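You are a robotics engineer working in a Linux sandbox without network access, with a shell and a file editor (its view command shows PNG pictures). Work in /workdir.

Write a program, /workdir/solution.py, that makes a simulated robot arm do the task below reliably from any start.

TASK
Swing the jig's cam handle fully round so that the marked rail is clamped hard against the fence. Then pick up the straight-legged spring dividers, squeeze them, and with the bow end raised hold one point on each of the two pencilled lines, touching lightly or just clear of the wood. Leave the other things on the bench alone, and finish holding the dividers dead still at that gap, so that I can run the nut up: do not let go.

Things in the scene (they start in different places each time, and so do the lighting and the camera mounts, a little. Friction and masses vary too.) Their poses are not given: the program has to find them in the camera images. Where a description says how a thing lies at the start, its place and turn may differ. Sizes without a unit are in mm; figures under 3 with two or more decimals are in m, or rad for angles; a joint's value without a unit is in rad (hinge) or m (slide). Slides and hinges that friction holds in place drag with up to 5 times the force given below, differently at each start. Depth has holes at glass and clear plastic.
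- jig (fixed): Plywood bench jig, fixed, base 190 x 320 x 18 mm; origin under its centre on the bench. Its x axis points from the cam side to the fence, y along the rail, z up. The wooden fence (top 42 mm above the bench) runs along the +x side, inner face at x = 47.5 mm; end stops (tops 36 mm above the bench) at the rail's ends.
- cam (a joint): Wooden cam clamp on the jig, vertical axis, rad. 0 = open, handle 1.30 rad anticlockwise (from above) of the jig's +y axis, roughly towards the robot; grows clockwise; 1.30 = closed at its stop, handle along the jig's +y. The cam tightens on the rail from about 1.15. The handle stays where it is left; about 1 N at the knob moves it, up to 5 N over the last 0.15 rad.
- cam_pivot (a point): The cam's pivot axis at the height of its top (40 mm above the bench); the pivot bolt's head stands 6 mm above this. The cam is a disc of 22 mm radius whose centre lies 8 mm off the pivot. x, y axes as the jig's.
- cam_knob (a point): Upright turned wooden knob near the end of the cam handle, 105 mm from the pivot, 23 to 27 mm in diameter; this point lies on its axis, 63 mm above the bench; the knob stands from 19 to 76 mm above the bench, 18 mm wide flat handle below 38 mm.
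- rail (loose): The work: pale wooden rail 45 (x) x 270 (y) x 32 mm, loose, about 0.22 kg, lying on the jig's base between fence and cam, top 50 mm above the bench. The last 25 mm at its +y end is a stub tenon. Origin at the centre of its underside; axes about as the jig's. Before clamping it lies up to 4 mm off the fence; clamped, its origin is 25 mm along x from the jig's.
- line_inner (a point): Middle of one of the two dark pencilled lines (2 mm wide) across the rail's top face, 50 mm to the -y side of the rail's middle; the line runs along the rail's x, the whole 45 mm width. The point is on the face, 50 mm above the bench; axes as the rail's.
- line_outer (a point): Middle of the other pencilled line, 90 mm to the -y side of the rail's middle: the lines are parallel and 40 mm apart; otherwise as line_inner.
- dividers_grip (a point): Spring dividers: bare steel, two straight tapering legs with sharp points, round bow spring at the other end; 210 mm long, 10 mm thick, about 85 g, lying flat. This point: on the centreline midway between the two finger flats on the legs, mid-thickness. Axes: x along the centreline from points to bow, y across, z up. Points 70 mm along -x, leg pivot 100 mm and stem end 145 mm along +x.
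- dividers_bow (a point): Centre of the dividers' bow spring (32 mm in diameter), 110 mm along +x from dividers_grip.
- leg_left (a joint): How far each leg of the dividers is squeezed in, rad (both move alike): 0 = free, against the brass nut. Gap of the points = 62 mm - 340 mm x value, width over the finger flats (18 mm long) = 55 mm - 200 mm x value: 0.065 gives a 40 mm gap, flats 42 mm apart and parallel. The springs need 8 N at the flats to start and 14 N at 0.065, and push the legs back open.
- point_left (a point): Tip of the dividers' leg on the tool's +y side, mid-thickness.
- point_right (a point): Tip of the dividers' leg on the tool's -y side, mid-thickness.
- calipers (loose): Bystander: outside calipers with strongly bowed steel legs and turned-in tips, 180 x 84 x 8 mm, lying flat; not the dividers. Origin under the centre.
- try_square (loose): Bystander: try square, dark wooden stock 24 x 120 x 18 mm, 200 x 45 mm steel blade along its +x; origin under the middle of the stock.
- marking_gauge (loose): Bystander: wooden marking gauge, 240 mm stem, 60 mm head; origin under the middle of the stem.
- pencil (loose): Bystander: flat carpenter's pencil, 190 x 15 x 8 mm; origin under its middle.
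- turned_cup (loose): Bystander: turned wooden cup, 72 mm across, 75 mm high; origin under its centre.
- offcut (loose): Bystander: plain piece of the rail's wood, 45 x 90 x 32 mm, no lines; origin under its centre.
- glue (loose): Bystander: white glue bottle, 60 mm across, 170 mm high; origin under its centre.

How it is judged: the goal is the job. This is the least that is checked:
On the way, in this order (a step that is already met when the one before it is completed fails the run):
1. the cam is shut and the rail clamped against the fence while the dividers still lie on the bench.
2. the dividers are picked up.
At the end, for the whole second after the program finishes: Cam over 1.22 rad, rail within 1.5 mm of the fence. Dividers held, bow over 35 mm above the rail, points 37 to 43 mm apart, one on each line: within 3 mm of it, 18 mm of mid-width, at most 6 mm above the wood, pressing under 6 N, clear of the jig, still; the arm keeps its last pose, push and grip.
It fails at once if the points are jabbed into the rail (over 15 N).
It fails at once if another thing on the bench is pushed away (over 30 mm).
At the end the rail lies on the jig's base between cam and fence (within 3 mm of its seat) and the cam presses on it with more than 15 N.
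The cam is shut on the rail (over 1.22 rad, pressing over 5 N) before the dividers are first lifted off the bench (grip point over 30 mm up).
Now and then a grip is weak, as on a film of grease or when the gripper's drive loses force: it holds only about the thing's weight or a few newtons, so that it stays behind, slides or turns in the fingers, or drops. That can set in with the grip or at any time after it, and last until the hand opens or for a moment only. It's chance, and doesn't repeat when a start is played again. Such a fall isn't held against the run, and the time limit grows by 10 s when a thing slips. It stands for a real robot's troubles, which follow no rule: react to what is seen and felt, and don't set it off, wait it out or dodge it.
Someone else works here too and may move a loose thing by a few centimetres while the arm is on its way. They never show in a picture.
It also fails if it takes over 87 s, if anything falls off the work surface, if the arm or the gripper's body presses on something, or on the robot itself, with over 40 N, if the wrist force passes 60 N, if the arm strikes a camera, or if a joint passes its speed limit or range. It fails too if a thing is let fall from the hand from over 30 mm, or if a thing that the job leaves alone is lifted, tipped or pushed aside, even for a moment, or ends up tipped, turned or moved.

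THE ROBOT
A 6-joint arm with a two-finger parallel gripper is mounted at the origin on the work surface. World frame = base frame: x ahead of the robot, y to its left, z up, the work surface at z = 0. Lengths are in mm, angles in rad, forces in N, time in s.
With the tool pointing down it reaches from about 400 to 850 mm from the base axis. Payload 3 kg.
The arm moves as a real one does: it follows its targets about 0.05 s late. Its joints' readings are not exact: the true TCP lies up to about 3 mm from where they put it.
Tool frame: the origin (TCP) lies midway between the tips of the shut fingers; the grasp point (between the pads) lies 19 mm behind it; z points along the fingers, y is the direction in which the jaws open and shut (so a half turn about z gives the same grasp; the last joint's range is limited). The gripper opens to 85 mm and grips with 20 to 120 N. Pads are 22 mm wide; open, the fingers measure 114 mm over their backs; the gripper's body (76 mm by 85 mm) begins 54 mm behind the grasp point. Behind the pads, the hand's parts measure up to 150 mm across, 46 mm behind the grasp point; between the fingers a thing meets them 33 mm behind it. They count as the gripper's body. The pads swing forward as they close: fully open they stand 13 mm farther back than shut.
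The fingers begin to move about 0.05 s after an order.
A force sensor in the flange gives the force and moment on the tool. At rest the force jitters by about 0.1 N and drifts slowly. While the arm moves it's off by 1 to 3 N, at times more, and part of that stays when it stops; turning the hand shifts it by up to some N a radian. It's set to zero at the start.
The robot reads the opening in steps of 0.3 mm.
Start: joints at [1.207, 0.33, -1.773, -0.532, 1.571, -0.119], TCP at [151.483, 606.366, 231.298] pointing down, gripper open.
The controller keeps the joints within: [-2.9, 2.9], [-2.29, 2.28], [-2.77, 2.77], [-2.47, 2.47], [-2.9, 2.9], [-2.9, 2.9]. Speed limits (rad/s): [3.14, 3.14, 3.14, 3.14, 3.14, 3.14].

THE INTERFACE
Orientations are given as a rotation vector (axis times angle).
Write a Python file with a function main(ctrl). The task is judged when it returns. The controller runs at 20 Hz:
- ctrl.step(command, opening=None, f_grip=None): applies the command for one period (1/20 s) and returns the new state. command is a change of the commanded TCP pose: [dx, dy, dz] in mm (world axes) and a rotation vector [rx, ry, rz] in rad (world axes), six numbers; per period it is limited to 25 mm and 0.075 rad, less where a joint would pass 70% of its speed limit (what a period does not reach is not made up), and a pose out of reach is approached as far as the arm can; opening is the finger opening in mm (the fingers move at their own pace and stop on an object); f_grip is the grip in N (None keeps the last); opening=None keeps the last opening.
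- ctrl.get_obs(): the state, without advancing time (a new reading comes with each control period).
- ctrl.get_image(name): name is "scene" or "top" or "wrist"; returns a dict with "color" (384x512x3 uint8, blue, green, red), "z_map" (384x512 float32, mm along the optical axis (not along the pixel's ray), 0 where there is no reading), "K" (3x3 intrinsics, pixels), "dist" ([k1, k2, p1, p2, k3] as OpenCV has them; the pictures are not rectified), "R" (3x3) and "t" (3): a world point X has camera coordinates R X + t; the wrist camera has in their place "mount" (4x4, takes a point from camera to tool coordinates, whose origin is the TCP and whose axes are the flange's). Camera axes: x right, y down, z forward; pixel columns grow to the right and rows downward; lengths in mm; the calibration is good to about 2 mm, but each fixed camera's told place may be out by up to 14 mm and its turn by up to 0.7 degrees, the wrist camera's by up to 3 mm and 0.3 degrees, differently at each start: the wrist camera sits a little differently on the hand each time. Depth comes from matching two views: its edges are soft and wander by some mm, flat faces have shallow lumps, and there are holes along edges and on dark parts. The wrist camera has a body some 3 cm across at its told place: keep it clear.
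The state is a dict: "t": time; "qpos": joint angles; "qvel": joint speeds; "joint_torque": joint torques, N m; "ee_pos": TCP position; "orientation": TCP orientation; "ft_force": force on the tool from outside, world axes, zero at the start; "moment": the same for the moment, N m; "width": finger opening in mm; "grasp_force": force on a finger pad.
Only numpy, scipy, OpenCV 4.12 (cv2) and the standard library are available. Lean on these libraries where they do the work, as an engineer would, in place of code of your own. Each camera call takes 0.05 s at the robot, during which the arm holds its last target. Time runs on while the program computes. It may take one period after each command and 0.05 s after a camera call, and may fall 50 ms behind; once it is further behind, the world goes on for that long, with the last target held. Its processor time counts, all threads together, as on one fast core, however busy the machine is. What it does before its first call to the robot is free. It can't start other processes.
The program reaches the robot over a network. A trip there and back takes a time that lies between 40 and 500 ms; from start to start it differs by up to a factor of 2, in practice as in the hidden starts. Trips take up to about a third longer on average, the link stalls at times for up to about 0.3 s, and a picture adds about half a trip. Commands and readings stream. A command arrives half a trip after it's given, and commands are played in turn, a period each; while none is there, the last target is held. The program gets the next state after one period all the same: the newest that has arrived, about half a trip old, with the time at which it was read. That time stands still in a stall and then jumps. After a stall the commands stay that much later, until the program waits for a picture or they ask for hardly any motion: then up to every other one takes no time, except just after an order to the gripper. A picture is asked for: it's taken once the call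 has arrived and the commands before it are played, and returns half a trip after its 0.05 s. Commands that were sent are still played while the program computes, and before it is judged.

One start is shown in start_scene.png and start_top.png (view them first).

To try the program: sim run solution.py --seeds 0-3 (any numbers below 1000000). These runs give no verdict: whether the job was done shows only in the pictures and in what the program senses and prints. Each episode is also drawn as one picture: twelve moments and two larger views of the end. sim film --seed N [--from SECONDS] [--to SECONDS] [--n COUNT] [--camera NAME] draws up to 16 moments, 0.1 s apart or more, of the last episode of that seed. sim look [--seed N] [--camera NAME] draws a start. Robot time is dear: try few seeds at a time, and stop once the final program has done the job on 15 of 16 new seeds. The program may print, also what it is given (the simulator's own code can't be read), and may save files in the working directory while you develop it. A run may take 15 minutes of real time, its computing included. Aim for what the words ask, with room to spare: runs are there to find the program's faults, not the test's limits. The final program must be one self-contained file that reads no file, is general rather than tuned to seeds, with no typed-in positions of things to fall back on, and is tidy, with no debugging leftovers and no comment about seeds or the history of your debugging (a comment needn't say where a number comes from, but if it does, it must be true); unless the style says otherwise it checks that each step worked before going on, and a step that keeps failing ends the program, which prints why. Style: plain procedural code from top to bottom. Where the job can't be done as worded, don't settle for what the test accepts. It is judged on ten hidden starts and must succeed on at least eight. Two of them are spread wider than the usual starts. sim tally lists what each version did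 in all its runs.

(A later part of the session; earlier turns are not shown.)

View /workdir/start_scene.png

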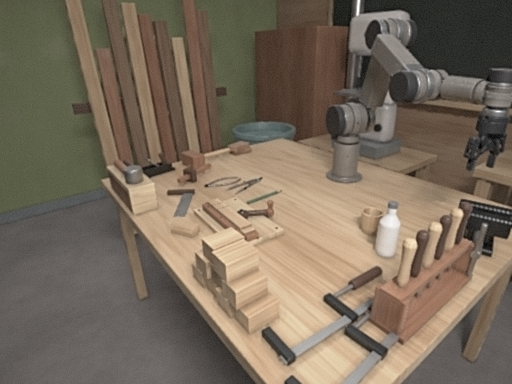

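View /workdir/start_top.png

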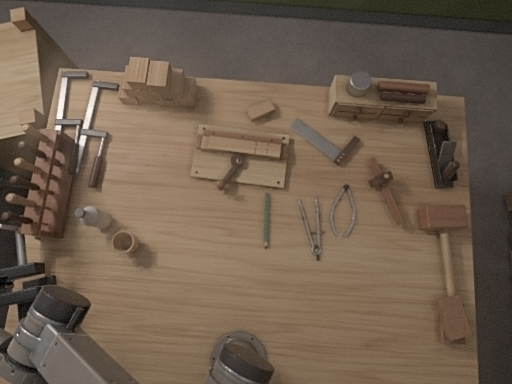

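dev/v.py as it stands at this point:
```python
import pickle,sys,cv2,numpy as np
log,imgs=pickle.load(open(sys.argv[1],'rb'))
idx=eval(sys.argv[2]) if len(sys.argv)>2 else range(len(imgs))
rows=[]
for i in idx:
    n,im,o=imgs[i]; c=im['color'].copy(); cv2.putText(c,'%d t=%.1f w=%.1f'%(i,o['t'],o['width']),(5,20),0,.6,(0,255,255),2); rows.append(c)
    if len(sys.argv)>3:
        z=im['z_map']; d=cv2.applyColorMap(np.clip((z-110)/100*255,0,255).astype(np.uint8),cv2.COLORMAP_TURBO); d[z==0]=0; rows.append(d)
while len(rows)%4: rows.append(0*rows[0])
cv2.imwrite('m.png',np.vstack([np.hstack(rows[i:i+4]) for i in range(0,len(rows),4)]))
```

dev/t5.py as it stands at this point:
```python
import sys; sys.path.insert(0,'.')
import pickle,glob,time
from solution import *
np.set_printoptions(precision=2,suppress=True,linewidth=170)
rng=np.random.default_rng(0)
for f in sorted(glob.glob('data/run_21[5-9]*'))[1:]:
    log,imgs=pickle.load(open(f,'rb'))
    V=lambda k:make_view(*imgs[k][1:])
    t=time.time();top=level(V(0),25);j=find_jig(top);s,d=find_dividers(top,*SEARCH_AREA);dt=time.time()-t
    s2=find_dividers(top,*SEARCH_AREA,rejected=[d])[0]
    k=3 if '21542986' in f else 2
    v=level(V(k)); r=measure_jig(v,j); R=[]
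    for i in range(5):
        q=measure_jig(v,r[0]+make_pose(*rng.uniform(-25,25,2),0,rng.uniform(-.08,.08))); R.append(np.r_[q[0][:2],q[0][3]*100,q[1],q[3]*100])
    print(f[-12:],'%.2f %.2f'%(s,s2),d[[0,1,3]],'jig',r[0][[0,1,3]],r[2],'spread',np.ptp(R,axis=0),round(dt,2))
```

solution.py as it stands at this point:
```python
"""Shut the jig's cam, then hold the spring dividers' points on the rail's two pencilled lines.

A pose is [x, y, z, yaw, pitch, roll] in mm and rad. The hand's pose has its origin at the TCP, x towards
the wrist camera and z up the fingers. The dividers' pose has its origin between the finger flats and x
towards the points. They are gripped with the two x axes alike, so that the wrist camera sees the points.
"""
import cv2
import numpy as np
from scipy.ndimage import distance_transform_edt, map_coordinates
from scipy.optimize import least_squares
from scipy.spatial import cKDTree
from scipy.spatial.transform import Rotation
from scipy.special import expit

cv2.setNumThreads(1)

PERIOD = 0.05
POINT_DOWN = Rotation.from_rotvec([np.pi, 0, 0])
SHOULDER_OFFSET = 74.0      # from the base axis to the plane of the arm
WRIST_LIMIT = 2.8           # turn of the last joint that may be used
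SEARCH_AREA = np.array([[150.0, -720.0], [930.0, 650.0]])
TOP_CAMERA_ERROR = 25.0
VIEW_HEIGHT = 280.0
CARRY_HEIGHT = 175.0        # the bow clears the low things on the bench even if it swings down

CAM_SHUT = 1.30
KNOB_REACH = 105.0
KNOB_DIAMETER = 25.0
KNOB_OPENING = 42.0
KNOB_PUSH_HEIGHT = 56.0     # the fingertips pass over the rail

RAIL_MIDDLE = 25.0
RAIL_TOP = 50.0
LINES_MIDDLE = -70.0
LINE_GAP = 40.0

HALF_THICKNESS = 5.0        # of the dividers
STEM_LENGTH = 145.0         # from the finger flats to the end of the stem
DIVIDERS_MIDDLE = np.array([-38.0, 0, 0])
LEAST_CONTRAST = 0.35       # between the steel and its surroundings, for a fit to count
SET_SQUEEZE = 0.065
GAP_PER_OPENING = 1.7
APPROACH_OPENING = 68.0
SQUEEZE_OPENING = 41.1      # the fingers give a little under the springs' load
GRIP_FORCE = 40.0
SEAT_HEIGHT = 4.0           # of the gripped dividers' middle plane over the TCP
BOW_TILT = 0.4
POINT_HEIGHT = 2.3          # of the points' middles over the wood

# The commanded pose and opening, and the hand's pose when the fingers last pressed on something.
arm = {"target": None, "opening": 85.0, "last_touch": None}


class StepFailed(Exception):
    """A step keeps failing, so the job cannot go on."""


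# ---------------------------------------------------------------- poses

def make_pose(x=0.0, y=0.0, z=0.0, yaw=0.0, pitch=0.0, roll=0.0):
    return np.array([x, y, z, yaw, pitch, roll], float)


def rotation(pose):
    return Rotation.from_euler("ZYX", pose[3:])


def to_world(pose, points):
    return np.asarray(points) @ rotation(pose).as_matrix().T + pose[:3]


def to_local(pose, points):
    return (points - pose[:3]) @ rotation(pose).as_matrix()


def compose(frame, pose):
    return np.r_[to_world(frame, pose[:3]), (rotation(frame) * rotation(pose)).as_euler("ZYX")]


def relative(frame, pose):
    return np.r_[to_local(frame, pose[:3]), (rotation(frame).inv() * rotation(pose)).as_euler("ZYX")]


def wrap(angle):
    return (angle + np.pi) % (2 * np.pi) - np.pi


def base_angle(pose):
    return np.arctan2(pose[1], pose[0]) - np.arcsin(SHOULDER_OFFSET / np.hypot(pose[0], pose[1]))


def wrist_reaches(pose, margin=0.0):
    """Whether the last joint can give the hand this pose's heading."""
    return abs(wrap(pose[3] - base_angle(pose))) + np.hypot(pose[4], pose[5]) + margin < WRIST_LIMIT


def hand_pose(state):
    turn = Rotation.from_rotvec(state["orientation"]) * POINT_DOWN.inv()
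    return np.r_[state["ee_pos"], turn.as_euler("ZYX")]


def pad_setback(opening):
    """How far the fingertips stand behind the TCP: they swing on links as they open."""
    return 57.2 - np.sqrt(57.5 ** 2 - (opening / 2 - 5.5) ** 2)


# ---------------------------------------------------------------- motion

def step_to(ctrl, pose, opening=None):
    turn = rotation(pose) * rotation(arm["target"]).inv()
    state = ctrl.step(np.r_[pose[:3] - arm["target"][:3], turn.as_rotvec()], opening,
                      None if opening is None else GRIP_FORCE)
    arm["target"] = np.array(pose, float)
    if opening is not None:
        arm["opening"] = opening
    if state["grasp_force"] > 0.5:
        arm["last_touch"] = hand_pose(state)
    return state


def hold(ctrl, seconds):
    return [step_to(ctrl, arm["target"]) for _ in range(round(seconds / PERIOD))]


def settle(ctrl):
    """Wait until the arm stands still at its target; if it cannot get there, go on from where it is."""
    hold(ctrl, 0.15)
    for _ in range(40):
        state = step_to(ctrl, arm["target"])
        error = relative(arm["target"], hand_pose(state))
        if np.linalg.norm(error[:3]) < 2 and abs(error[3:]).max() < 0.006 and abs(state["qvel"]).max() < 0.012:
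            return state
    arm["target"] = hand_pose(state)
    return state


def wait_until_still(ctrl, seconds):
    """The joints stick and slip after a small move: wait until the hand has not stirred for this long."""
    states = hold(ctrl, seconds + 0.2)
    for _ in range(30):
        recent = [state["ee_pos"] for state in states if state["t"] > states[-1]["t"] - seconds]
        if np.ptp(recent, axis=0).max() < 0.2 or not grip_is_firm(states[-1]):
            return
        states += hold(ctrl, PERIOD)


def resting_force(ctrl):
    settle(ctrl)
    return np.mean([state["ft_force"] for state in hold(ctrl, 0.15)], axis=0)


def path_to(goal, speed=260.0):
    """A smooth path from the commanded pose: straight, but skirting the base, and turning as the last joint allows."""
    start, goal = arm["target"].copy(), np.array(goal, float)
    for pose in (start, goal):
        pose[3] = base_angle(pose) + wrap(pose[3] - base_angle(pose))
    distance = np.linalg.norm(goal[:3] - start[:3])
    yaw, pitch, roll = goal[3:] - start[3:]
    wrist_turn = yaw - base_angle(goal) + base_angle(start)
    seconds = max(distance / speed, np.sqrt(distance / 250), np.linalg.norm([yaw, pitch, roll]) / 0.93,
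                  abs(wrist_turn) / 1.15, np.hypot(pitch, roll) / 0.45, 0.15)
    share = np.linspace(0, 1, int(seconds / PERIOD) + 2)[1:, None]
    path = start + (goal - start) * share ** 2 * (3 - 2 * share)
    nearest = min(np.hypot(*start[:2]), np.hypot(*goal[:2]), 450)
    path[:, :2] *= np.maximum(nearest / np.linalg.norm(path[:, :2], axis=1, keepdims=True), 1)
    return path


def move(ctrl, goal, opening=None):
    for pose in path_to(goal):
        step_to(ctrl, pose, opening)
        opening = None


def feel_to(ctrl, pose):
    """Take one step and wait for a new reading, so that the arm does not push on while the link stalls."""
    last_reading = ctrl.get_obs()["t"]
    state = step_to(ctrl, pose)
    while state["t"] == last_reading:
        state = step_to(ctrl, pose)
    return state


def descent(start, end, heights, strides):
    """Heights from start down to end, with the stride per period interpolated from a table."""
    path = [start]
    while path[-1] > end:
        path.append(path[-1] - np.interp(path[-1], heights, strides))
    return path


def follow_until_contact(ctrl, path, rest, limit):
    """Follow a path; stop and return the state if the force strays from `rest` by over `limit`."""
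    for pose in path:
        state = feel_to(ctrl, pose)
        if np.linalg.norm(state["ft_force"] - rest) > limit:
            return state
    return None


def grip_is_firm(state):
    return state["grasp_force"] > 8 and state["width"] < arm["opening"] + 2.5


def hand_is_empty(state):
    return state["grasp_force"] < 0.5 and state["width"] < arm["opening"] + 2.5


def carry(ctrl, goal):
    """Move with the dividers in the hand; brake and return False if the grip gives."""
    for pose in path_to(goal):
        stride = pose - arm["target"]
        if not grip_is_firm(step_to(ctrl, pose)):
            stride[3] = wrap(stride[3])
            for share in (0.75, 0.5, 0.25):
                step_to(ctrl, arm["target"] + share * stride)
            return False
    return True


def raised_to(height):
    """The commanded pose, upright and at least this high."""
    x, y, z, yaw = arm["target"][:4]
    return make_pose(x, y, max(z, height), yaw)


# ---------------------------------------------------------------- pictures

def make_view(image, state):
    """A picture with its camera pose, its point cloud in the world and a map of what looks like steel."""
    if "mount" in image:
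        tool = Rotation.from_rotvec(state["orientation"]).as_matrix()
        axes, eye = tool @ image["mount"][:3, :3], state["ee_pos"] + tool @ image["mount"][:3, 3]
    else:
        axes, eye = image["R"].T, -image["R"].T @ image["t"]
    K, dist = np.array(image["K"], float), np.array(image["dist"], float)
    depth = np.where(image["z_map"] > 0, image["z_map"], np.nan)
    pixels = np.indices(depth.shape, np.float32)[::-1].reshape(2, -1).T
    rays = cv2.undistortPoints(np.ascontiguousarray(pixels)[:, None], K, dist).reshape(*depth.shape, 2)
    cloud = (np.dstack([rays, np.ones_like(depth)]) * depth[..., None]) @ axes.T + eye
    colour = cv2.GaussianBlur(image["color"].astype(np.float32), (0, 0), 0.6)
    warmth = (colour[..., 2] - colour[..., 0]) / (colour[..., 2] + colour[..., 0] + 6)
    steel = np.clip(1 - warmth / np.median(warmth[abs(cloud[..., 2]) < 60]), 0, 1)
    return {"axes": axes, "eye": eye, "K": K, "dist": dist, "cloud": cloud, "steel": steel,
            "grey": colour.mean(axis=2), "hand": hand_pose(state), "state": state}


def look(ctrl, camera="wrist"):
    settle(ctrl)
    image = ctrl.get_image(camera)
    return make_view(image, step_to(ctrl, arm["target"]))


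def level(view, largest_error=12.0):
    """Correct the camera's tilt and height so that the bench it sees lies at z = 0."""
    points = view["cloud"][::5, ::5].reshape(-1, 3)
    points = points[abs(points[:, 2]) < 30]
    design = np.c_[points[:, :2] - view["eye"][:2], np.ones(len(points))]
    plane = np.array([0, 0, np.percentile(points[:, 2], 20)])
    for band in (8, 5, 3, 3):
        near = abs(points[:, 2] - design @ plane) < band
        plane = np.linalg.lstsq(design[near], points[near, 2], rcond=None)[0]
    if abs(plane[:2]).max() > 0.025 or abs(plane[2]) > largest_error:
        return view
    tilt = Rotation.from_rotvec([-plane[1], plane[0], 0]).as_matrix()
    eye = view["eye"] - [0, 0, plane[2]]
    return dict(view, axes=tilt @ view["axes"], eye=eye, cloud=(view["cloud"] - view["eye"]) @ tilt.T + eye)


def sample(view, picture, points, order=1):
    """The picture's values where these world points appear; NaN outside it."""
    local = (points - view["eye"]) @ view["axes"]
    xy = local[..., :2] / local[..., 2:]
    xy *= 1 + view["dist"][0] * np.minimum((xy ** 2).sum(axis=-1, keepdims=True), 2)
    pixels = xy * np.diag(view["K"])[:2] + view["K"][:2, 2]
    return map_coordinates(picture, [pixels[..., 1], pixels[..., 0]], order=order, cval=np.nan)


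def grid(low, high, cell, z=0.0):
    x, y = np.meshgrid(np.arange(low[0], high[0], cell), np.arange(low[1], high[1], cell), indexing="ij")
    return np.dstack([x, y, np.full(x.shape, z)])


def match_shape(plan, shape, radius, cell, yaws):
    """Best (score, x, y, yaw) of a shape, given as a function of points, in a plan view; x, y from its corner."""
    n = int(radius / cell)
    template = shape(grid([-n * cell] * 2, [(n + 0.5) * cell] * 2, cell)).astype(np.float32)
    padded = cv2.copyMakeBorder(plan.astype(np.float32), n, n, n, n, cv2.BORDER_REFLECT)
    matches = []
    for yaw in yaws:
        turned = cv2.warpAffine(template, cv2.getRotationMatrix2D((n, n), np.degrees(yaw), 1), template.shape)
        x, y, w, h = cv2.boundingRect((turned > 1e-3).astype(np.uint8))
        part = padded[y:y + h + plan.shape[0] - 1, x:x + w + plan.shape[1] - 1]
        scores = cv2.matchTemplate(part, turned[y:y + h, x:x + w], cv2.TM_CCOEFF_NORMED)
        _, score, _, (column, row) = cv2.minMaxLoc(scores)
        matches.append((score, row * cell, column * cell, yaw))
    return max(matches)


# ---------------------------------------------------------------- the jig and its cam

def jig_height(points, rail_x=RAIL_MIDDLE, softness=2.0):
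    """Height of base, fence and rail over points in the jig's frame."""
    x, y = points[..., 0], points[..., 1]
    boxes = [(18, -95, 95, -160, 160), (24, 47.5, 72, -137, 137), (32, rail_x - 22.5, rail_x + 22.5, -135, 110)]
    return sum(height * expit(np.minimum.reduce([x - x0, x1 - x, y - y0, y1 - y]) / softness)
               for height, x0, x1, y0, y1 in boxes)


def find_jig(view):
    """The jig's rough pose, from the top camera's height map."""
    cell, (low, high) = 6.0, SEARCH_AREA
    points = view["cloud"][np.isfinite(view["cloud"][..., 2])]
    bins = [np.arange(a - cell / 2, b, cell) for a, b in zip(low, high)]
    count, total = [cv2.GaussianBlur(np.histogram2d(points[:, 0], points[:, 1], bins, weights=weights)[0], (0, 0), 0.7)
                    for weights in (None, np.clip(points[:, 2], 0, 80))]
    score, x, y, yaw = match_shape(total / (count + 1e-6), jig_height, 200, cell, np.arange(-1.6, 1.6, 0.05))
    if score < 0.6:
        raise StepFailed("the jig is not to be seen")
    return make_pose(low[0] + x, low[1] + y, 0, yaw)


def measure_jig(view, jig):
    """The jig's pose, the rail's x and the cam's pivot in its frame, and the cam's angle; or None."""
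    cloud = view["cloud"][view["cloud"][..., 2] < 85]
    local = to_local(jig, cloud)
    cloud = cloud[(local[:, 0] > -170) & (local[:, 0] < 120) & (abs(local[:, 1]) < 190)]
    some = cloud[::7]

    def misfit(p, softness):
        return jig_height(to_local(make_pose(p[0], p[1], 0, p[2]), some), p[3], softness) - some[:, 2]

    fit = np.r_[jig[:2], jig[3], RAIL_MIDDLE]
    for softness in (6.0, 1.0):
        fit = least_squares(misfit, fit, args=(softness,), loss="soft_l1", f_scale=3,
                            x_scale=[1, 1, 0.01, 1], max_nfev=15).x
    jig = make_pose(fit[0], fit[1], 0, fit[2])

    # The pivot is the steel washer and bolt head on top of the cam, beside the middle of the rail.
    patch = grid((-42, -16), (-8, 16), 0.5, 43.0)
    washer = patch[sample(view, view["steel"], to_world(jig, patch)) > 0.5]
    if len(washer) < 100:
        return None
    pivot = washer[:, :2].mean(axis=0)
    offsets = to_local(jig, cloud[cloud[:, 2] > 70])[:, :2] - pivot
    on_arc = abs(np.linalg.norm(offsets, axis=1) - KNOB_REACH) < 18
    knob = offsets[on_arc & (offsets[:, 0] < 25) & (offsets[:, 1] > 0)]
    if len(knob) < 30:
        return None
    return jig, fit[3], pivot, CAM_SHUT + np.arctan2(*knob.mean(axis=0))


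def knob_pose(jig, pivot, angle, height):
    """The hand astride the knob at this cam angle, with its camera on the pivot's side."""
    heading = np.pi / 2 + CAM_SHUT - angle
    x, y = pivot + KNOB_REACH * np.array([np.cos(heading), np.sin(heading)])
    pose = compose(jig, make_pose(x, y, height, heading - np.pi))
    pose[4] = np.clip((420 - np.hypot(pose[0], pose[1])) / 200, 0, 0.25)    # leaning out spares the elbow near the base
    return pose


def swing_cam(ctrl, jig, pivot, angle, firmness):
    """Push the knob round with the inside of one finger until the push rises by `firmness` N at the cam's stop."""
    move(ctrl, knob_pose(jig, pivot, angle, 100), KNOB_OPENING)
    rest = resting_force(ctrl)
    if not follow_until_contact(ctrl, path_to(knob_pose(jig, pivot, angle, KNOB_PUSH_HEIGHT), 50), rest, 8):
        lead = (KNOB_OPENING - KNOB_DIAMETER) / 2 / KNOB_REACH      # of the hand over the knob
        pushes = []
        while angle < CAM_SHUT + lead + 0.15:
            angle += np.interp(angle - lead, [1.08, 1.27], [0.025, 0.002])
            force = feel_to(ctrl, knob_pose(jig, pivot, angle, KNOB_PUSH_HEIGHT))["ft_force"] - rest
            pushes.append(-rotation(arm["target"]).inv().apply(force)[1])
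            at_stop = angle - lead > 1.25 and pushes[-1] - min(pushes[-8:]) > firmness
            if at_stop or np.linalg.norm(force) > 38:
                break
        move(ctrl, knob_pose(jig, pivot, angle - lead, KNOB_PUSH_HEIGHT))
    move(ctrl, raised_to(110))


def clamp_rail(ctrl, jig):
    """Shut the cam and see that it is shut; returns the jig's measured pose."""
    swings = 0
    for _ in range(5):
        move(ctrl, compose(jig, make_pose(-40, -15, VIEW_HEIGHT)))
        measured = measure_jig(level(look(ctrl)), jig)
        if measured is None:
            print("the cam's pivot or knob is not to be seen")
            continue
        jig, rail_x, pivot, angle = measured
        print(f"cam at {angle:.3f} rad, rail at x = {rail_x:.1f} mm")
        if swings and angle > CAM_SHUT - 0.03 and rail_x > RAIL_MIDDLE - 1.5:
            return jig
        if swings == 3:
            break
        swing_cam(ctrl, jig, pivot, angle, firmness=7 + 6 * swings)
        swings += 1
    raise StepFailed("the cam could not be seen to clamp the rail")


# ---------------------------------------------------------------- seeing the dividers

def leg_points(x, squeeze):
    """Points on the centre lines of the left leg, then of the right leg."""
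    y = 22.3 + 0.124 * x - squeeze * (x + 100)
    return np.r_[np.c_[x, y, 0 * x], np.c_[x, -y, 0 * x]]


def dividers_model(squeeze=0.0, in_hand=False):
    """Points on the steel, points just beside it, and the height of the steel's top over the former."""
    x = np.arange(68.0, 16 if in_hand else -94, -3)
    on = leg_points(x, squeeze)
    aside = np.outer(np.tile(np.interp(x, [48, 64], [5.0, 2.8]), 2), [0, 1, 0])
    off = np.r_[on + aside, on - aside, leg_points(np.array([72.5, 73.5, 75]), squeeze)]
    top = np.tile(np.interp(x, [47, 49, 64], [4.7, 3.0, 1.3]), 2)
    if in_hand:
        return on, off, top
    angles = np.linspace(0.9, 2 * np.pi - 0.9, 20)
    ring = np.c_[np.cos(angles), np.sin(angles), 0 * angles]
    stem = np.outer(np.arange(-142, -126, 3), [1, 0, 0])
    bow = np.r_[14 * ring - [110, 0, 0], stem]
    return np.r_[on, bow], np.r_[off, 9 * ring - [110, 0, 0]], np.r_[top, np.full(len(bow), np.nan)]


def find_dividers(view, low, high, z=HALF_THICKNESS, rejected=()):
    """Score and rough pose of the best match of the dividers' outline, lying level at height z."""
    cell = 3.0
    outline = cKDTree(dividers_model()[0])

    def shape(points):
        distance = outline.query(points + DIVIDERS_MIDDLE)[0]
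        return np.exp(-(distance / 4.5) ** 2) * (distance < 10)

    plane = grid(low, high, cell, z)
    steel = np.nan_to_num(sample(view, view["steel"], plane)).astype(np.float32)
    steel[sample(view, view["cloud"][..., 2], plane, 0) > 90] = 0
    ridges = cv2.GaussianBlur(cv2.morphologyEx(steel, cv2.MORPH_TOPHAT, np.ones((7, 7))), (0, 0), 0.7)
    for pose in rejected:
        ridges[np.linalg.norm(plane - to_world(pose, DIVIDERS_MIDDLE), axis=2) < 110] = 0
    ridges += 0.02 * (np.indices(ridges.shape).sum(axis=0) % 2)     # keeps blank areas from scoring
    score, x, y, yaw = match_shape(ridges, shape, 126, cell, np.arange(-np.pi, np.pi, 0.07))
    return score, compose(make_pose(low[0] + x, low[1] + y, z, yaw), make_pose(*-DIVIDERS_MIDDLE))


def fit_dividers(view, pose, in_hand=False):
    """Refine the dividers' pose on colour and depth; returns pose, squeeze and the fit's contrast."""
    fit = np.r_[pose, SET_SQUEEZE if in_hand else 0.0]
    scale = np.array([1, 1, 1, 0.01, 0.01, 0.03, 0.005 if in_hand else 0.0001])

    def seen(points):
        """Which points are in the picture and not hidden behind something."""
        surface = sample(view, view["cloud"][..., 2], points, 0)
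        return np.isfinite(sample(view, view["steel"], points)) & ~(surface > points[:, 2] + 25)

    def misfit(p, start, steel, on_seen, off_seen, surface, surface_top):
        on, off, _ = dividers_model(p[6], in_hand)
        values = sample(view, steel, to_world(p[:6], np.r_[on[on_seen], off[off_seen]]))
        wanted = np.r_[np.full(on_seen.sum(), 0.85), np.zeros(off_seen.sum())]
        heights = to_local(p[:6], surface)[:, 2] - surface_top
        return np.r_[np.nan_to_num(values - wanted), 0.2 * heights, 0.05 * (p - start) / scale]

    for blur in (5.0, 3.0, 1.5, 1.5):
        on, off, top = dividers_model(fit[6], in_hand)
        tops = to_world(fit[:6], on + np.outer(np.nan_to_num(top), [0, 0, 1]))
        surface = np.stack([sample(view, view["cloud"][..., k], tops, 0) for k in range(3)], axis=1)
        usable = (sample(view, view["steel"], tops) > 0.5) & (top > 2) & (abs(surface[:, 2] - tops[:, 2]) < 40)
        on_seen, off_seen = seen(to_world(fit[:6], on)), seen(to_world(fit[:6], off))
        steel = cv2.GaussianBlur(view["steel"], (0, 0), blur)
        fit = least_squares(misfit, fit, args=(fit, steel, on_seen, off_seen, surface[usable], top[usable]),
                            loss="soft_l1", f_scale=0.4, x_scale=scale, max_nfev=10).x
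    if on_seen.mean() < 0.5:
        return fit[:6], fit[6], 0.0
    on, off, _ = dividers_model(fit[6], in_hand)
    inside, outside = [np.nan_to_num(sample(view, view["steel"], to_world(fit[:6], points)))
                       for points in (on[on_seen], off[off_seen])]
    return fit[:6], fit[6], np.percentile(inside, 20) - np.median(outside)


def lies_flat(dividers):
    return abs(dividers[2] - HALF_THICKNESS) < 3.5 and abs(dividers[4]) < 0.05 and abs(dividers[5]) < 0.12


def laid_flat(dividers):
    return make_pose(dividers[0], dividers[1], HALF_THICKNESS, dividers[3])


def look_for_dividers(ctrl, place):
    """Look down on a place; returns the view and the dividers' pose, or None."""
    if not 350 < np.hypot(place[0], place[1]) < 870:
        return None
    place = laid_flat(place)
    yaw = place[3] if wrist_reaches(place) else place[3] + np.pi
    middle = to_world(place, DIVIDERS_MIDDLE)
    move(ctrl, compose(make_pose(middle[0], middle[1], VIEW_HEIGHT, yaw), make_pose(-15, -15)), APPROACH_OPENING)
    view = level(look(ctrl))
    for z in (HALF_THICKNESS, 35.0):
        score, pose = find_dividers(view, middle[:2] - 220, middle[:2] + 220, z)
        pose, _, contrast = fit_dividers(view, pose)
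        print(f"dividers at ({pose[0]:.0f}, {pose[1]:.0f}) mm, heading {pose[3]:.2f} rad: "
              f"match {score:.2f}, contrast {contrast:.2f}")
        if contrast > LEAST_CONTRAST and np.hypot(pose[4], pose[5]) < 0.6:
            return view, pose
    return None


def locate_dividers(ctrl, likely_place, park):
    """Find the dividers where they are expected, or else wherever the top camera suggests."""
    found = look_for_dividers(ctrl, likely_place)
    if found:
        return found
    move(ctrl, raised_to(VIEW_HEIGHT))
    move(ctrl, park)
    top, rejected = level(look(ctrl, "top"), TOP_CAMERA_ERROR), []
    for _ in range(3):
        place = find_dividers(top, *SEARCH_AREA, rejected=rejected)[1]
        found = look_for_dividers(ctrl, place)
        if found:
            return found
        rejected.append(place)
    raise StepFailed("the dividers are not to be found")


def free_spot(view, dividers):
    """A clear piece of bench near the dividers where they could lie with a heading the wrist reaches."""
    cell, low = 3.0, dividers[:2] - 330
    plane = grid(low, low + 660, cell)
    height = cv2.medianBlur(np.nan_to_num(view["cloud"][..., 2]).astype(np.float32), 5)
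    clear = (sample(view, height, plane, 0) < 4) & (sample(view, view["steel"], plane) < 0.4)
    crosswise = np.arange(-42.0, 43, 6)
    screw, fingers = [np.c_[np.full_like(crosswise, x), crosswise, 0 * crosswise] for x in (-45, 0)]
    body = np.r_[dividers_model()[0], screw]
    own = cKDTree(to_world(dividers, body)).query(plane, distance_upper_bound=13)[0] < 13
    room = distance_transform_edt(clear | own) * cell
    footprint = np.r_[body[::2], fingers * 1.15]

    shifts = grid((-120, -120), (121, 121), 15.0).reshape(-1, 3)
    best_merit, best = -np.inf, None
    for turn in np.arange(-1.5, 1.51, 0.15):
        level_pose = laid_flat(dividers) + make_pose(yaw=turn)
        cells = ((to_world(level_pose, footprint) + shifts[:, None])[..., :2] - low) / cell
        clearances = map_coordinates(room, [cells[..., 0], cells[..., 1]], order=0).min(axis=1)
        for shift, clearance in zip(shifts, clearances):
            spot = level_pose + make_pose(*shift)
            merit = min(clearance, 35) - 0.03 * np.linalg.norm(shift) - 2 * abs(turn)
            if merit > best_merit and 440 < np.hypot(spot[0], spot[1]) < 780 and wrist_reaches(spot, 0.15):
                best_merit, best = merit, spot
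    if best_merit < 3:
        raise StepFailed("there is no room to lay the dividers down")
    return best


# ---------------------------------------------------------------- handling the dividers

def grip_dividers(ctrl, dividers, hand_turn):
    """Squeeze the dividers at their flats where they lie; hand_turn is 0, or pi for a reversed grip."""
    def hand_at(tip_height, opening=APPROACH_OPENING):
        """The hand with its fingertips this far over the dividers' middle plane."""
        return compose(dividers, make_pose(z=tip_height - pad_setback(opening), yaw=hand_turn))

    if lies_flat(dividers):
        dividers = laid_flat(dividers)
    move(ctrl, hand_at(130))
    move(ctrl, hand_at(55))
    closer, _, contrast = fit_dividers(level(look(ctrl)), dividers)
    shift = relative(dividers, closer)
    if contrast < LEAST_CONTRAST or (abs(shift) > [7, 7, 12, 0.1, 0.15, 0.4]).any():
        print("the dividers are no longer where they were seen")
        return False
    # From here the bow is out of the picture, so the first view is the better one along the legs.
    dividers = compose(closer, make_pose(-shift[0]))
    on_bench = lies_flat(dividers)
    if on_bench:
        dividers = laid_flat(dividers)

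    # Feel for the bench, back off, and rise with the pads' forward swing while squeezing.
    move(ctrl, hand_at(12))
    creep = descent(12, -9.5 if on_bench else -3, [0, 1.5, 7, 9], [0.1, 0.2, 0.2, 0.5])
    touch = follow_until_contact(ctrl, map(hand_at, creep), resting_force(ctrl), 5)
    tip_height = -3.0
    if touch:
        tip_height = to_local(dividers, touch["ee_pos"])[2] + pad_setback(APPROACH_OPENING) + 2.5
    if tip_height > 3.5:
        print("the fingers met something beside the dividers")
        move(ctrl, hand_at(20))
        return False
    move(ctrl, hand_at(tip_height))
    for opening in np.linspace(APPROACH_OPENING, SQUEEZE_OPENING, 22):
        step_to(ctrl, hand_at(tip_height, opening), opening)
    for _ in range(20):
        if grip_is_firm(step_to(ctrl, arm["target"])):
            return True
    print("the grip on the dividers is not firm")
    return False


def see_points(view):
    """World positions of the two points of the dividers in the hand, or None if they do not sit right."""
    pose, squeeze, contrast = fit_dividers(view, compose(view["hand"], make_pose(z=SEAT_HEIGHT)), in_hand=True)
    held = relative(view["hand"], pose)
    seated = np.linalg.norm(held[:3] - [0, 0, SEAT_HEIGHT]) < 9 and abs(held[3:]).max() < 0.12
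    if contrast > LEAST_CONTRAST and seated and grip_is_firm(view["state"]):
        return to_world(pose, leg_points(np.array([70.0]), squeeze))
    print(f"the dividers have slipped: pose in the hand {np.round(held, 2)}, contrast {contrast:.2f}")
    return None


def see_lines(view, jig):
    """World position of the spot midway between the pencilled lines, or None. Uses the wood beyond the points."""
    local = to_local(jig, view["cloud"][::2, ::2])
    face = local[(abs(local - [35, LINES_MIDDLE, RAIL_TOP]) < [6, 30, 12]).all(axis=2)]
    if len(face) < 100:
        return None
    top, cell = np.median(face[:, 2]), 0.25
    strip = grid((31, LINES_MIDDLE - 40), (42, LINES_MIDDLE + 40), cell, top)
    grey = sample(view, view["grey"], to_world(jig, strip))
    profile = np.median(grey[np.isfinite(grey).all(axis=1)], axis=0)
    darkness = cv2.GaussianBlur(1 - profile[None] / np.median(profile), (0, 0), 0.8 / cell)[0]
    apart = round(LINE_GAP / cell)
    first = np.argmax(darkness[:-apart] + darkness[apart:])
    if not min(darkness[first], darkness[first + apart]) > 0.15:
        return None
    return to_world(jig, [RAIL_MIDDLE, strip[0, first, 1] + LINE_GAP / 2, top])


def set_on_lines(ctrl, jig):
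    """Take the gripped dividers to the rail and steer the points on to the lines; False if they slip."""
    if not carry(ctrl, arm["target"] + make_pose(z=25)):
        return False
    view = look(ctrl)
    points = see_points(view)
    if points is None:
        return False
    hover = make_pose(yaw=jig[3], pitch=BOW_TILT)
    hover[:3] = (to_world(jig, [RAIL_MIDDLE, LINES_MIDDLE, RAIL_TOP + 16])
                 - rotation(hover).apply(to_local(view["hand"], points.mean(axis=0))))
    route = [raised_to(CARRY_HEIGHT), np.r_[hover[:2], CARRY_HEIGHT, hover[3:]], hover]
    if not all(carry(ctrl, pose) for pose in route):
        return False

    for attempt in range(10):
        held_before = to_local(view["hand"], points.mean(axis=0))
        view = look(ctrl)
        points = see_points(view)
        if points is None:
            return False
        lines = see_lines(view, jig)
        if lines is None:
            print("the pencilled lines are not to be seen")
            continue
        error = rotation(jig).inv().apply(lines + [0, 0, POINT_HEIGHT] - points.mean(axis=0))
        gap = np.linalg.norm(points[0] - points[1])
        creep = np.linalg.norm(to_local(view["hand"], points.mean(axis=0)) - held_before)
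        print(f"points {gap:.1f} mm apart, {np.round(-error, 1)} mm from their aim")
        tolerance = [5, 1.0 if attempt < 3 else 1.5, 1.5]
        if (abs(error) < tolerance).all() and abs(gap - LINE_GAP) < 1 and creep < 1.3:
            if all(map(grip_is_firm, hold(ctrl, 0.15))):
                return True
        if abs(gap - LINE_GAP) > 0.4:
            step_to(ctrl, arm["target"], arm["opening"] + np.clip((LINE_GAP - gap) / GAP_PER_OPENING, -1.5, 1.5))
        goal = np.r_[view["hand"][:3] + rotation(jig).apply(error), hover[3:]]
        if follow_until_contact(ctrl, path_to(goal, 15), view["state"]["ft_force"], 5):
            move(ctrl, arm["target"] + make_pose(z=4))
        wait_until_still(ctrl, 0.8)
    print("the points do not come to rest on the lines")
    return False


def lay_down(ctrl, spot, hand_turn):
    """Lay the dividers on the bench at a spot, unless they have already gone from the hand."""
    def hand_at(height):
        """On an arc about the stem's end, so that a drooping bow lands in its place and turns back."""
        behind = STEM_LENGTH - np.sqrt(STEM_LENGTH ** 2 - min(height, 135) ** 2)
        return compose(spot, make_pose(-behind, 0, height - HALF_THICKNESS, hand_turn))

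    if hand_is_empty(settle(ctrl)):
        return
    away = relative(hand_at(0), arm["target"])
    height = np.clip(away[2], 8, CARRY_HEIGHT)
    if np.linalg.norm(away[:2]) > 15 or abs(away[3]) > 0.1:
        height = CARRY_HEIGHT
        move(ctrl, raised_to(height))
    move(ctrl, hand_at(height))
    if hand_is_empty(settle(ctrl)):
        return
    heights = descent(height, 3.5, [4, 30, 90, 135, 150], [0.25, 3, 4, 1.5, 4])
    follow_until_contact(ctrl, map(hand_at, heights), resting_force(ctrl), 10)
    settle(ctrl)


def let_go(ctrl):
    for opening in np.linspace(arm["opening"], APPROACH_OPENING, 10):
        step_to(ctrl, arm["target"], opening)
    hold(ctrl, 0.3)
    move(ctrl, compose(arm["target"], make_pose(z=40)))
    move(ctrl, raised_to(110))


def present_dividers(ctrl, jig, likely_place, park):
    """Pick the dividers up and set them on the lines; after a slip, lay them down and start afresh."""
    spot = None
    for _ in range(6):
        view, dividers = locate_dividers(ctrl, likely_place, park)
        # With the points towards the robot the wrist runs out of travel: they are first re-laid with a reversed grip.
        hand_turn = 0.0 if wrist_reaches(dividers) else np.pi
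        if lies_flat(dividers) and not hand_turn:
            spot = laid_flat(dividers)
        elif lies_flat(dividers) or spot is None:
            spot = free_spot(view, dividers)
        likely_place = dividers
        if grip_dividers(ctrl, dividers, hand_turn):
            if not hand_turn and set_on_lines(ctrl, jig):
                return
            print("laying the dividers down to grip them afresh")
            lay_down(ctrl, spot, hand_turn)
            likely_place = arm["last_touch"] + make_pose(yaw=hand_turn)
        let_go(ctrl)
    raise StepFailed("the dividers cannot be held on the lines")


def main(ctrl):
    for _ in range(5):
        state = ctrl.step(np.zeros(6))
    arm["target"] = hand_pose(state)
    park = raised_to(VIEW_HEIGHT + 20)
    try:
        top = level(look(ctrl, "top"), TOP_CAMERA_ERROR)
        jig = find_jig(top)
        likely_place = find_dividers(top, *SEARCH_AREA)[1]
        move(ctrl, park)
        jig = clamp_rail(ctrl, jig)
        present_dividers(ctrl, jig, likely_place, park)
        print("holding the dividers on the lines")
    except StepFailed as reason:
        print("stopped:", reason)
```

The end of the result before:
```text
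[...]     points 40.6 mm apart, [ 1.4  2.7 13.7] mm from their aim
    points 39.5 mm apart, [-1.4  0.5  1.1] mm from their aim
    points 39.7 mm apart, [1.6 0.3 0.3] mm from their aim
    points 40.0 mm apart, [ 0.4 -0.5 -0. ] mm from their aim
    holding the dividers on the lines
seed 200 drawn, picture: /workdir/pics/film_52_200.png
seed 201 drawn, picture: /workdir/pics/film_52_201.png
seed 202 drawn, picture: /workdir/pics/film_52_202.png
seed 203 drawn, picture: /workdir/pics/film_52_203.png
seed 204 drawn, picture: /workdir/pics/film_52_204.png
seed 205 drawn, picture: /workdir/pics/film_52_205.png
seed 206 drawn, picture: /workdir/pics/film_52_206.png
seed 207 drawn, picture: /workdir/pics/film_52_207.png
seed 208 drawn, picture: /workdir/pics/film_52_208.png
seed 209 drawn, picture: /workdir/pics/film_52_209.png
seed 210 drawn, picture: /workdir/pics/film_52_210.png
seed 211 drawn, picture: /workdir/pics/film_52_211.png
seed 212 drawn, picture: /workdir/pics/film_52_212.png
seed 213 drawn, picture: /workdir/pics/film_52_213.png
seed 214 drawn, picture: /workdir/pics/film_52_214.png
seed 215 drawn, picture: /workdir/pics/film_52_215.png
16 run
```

```bash
cd /workdir; (cat solution.py dev/rec.py; echo '
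def lay_down(*a): raise StepFailed("dev: stop at first slip")') > dev/slip.py; sim run dev/slip.py --seeds 210; f=$(ls -t data/run* | head -1); python3 dev/v.py $f 'range(len(imgs)-4,len(imgs))' d
```

View /workdir/m.png

```text
seed 210: ran (36.82 s, 0.89 s of it while the program computed)
  peaks (forces smoothed over 0.04 s; joint_speed as a share of its limit): {'wrist_N': 19.22, 'joint_speed': 0.55}; upsets: ['dividers was moved 23 mm at 18.8 s']
  printed:
    4.0 [1] cam at 0.181 rad, rail at x = 23.3 mm
    15.2 [2] cam at 1.319 rad, rail at x = 25.3 mm
    17.9 [3] dividers at (651, -145) mm, heading 1.23 rad: match 0.87, contrast 0.71
    20.1 [4] the dividers are no longer where they were seen
    23.4 [5] dividers at (632, -157) mm, heading 1.23 rad: match 0.87, contrast 0.71
    33.9 [7] the dividers have slipped: pose in the hand [ 1.44 -8.26  4.48 -0.03 -0.03 -0.14], contrast 0.00
    33.9 [7] laying the dividers down to grip them afresh
    33.9 [7] stopped: dev: stop at first slip
    33.9 [7] after: ptp [0.004 0.005 0.005] qvel 0.004507910316536085
    33.9 [7] data/run_21781906.pkl
seed 210 drawn, picture: /workdir/pics/film_53_210.png
1 run
```

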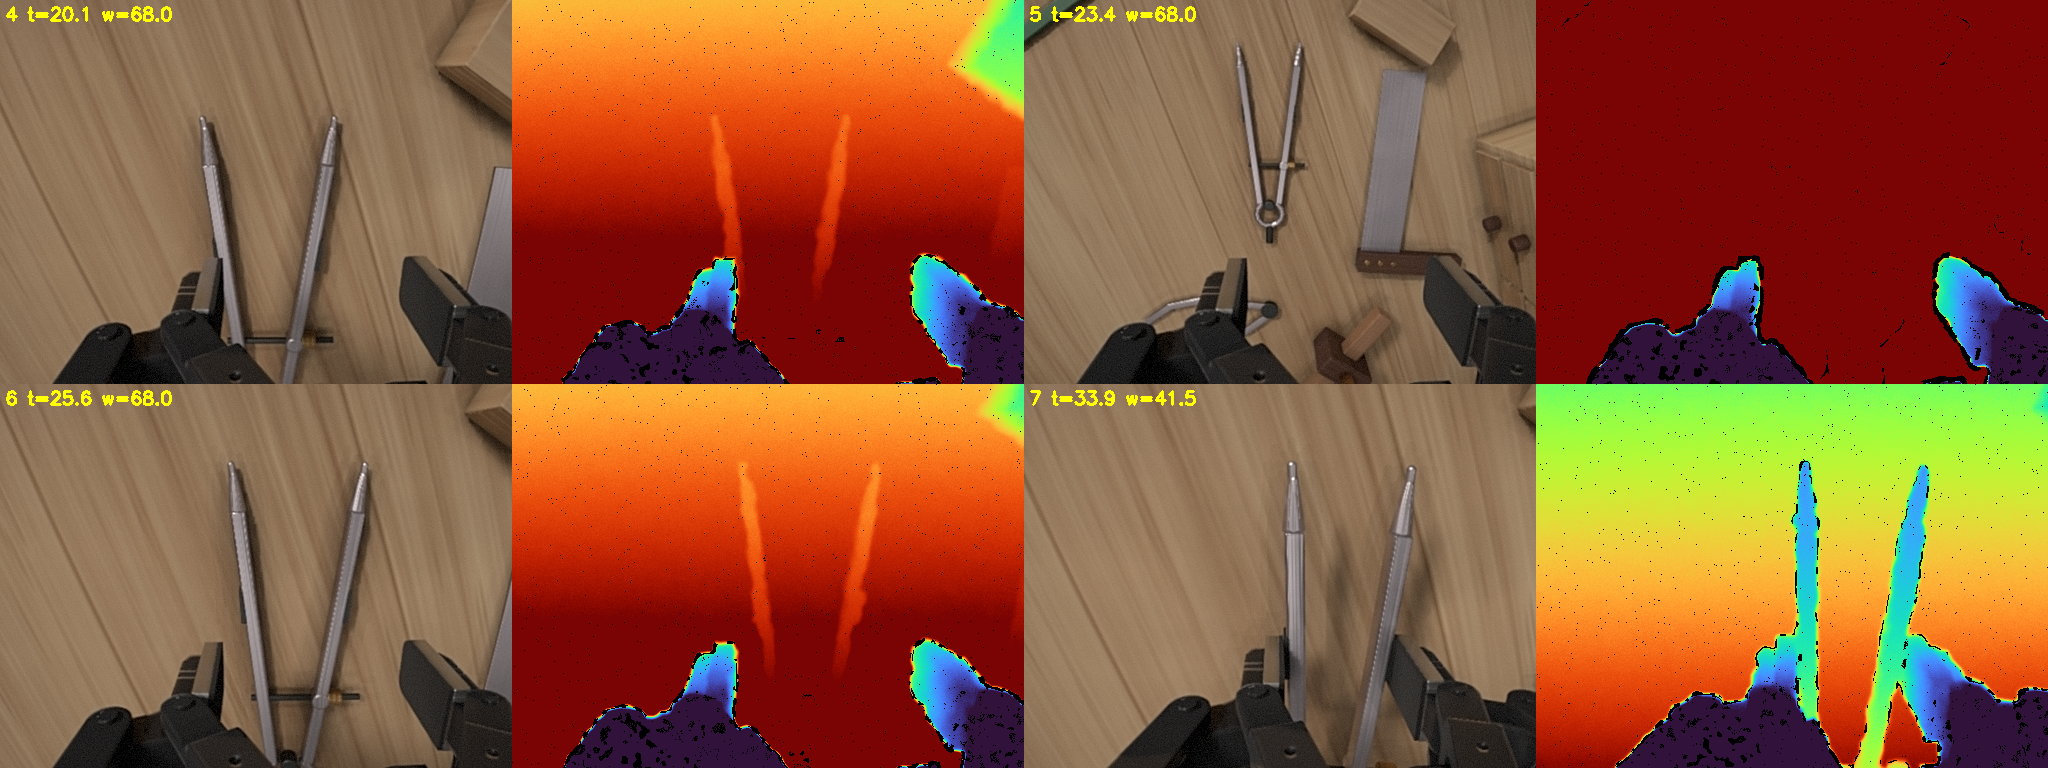

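```bash
cd /workdir; python3 - <<'E'
s=open('solution.py').read()
def rep(a,b):
    global s
    assert s.count(a)==1,a
    s=s.replace(a,b)
rep('''    fit = np.r_[pose, SET_SQUEEZE if in_hand else 0.0]
''','''    squeeze = SET_SQUEEZE if in_hand else 0.0
''')
rep('''    for blur in (5.0, 3.0, 1.5, 1.5):
''','''    # The legs are thin, so the fit starts from the best of a spread of sideways shifts and turns.
    steel, on = cv2.GaussianBlur(view["steel"], (0, 0), 3.0), dividers_model(squeeze, in_hand)[0]
    starts = [compose(pose, make_pose(y=y, yaw=yaw)) for y in np.arange(-8, 9, 2) for yaw in np.linspace(-0.12, 0.12, 7)]
    fit = np.r_[max(starts, key=lambda start: np.nansum(sample(view, steel, to_world(start, on)))), squeeze]
    for blur in (5.0, 3.0, 1.5, 1.5):
''')
rep('''    starts = [compose(pose, make_pose(y=y, yaw=yaw)) for y in np.arange(-8, 9, 2) for yaw in np.linspace(-0.12, 0.12, 7)]
''','''    starts = [compose(pose, make_pose(y=y, yaw=yaw))
              for y in np.arange(-8, 9, 2) for yaw in np.linspace(-0.12, 0.12, 7)]
''')
rep('''    seated = np.linalg.norm(held[:3] - [0, 0, SEAT_HEIGHT]) < 9 and abs(held[3:]).max() < 0.12
''','''    seated = (abs(held - make_pose(z=SEAT_HEIGHT)) < [9, 8, 7.5, 0.18, 0.12, 0.08]).all()
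''')
rep('''        creep = np.linalg.norm(to_local(view["hand"], points.mean(axis=0)) - held_before)
''','''        creep = abs(to_local(view["hand"], points.mean(axis=0)) - held_before)
''')
rep('abs(gap - LINE_GAP) < 1 and creep < 1.3:','abs(gap - LINE_GAP) < 1 and (creep < [3, 1, 1.3]).all():')
open('solution.py','w').write(s)
E
cat > dev/t7.py <<'E'
import sys; sys.path.insert(0,'.')
import pickle,glob,time
from solution import *
np.set_printoptions(precision=2,suppress=True,linewidth=170)
rng=np.random.default_rng(0);H=[];bad=0;n=0
for f in sorted(glob.glob('data/run_21[5-9]*'))[1:]:
    log,imgs=pickle.load(open(f,'rb')); d=None
    for k,(nm,im,o) in enumerate(imgs):
        if k<3 or nm!='wrist': continue
        v=make_view(im,o)
        if o['width']<43 and o['grasp_force']>8:
            t=time.time();p,sq,c=fit_dividers(v,compose(v['hand'],make_pose(z=4)),True);dt=time.time()-t;h=relative(v['hand'],p);H.append(np.r_[h,c,dt])
            if '781906' in f or c<.5: print(f,k,h,sq,c,see_points(v) is not None)
            if k%3==0:
                q=fit_dividers(v,compose(p,make_pose(*rng.uniform(-1,1,6)*[6,6,5,.1,.08,.04])),True); n+=1
                e=relative(p,q[0]); 
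                if q[2]<.5 or np.abs(to_world(p,[70,0,0])-to_world(q[0],[70,0,0])).max()>1.5: bad+=1;print('  perturbed',f,k,e,q[2])
        elif abs(o['ee_pos'][2]-280)<3:
            v=level(v);c0=v['hand'][:2]
            for z in (5.,35.):
                d,_,c=fit_dividers(v,find_dividers(v,c0-220,c0+220,z)[1])
                if c>.35: break
            if c<.5: print('survey',f,k,d,c)
        elif o['width']>60 and d is not None:
            p,_,c=fit_dividers(level(v),d); sh=relative(d,p)
            if c<.5 or (abs(sh)>[4.5,2,3,.02,.04,.1]).any(): print('hover',f[-12:],k,sh,round(c,2),'accepted' if c>.35 and not (abs(sh)>[7,7,12,.1,.15,.4]).any() else 'moved')
H=np.array(H);print(len(H),H.min(0),H.max(0),bad,n)
E
python3 dev/t7.py
```

```text
survey data/run_21542986.pkl 3 [344.49 -46.19   4.6   -2.87  -0.     0.32] -0.045619797
hover 21542986.pkl 4 [-18.83   2.26   5.47   0.07  -0.15  -0.04] -0.04 moved
hover 21542986.pkl 5 [-0.   -8.   -0.   -0.12  0.   -0.  ] 0.0 moved
hover 21588800.pkl 4 [ 1.24 -5.16 -2.18  0.18  0.04 -0.  ] -0.01 moved
hover 21606015.pkl 4 [  3.96 -14.3    0.36   0.    -0.     0.01] 0.93 moved
hover 21614128.pkl 4 [ 6.4  -5.35 -1.38  0.21  0.01 -0.03] -0.03 moved
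hover 21630776.pkl 4 [-12.01 -12.62  -2.42  -0.25   0.02   0.14] -0.0 moved
hover 21632800.pkl 4 [17.65 -4.4   1.02  0.   -0.01  0.  ] 0.79 moved
hover 21638116.pkl 4 [16.33 -3.42 -1.36  0.16  0.02  0.  ] -0.0 moved
hover 21689014.pkl 4 [-7.16  4.91 -0.39  0.03  0.03  0.08] -0.05 moved
survey data/run_21701408.pkl 3 [ 440.25 -320.27    0.95   -2.66    0.      0.04] -0.056720167
hover 21781906.pkl 4 [16.03  7.75 -3.42 -0.02  0.03 -0.16] 0.0 moved
data/run_21781906.pkl 7 [ 1.23 -3.35  6.76 -0.01 -0.01 -0.  ] 0.06317847820101702 0.8435418 True
141 [-3.65 -3.35  0.58 -0.02 -0.08 -0.02  0.61  0.06] [3.33 1.78 8.5  0.04 0.02 0.02 0.93 0.21] 0 44
```

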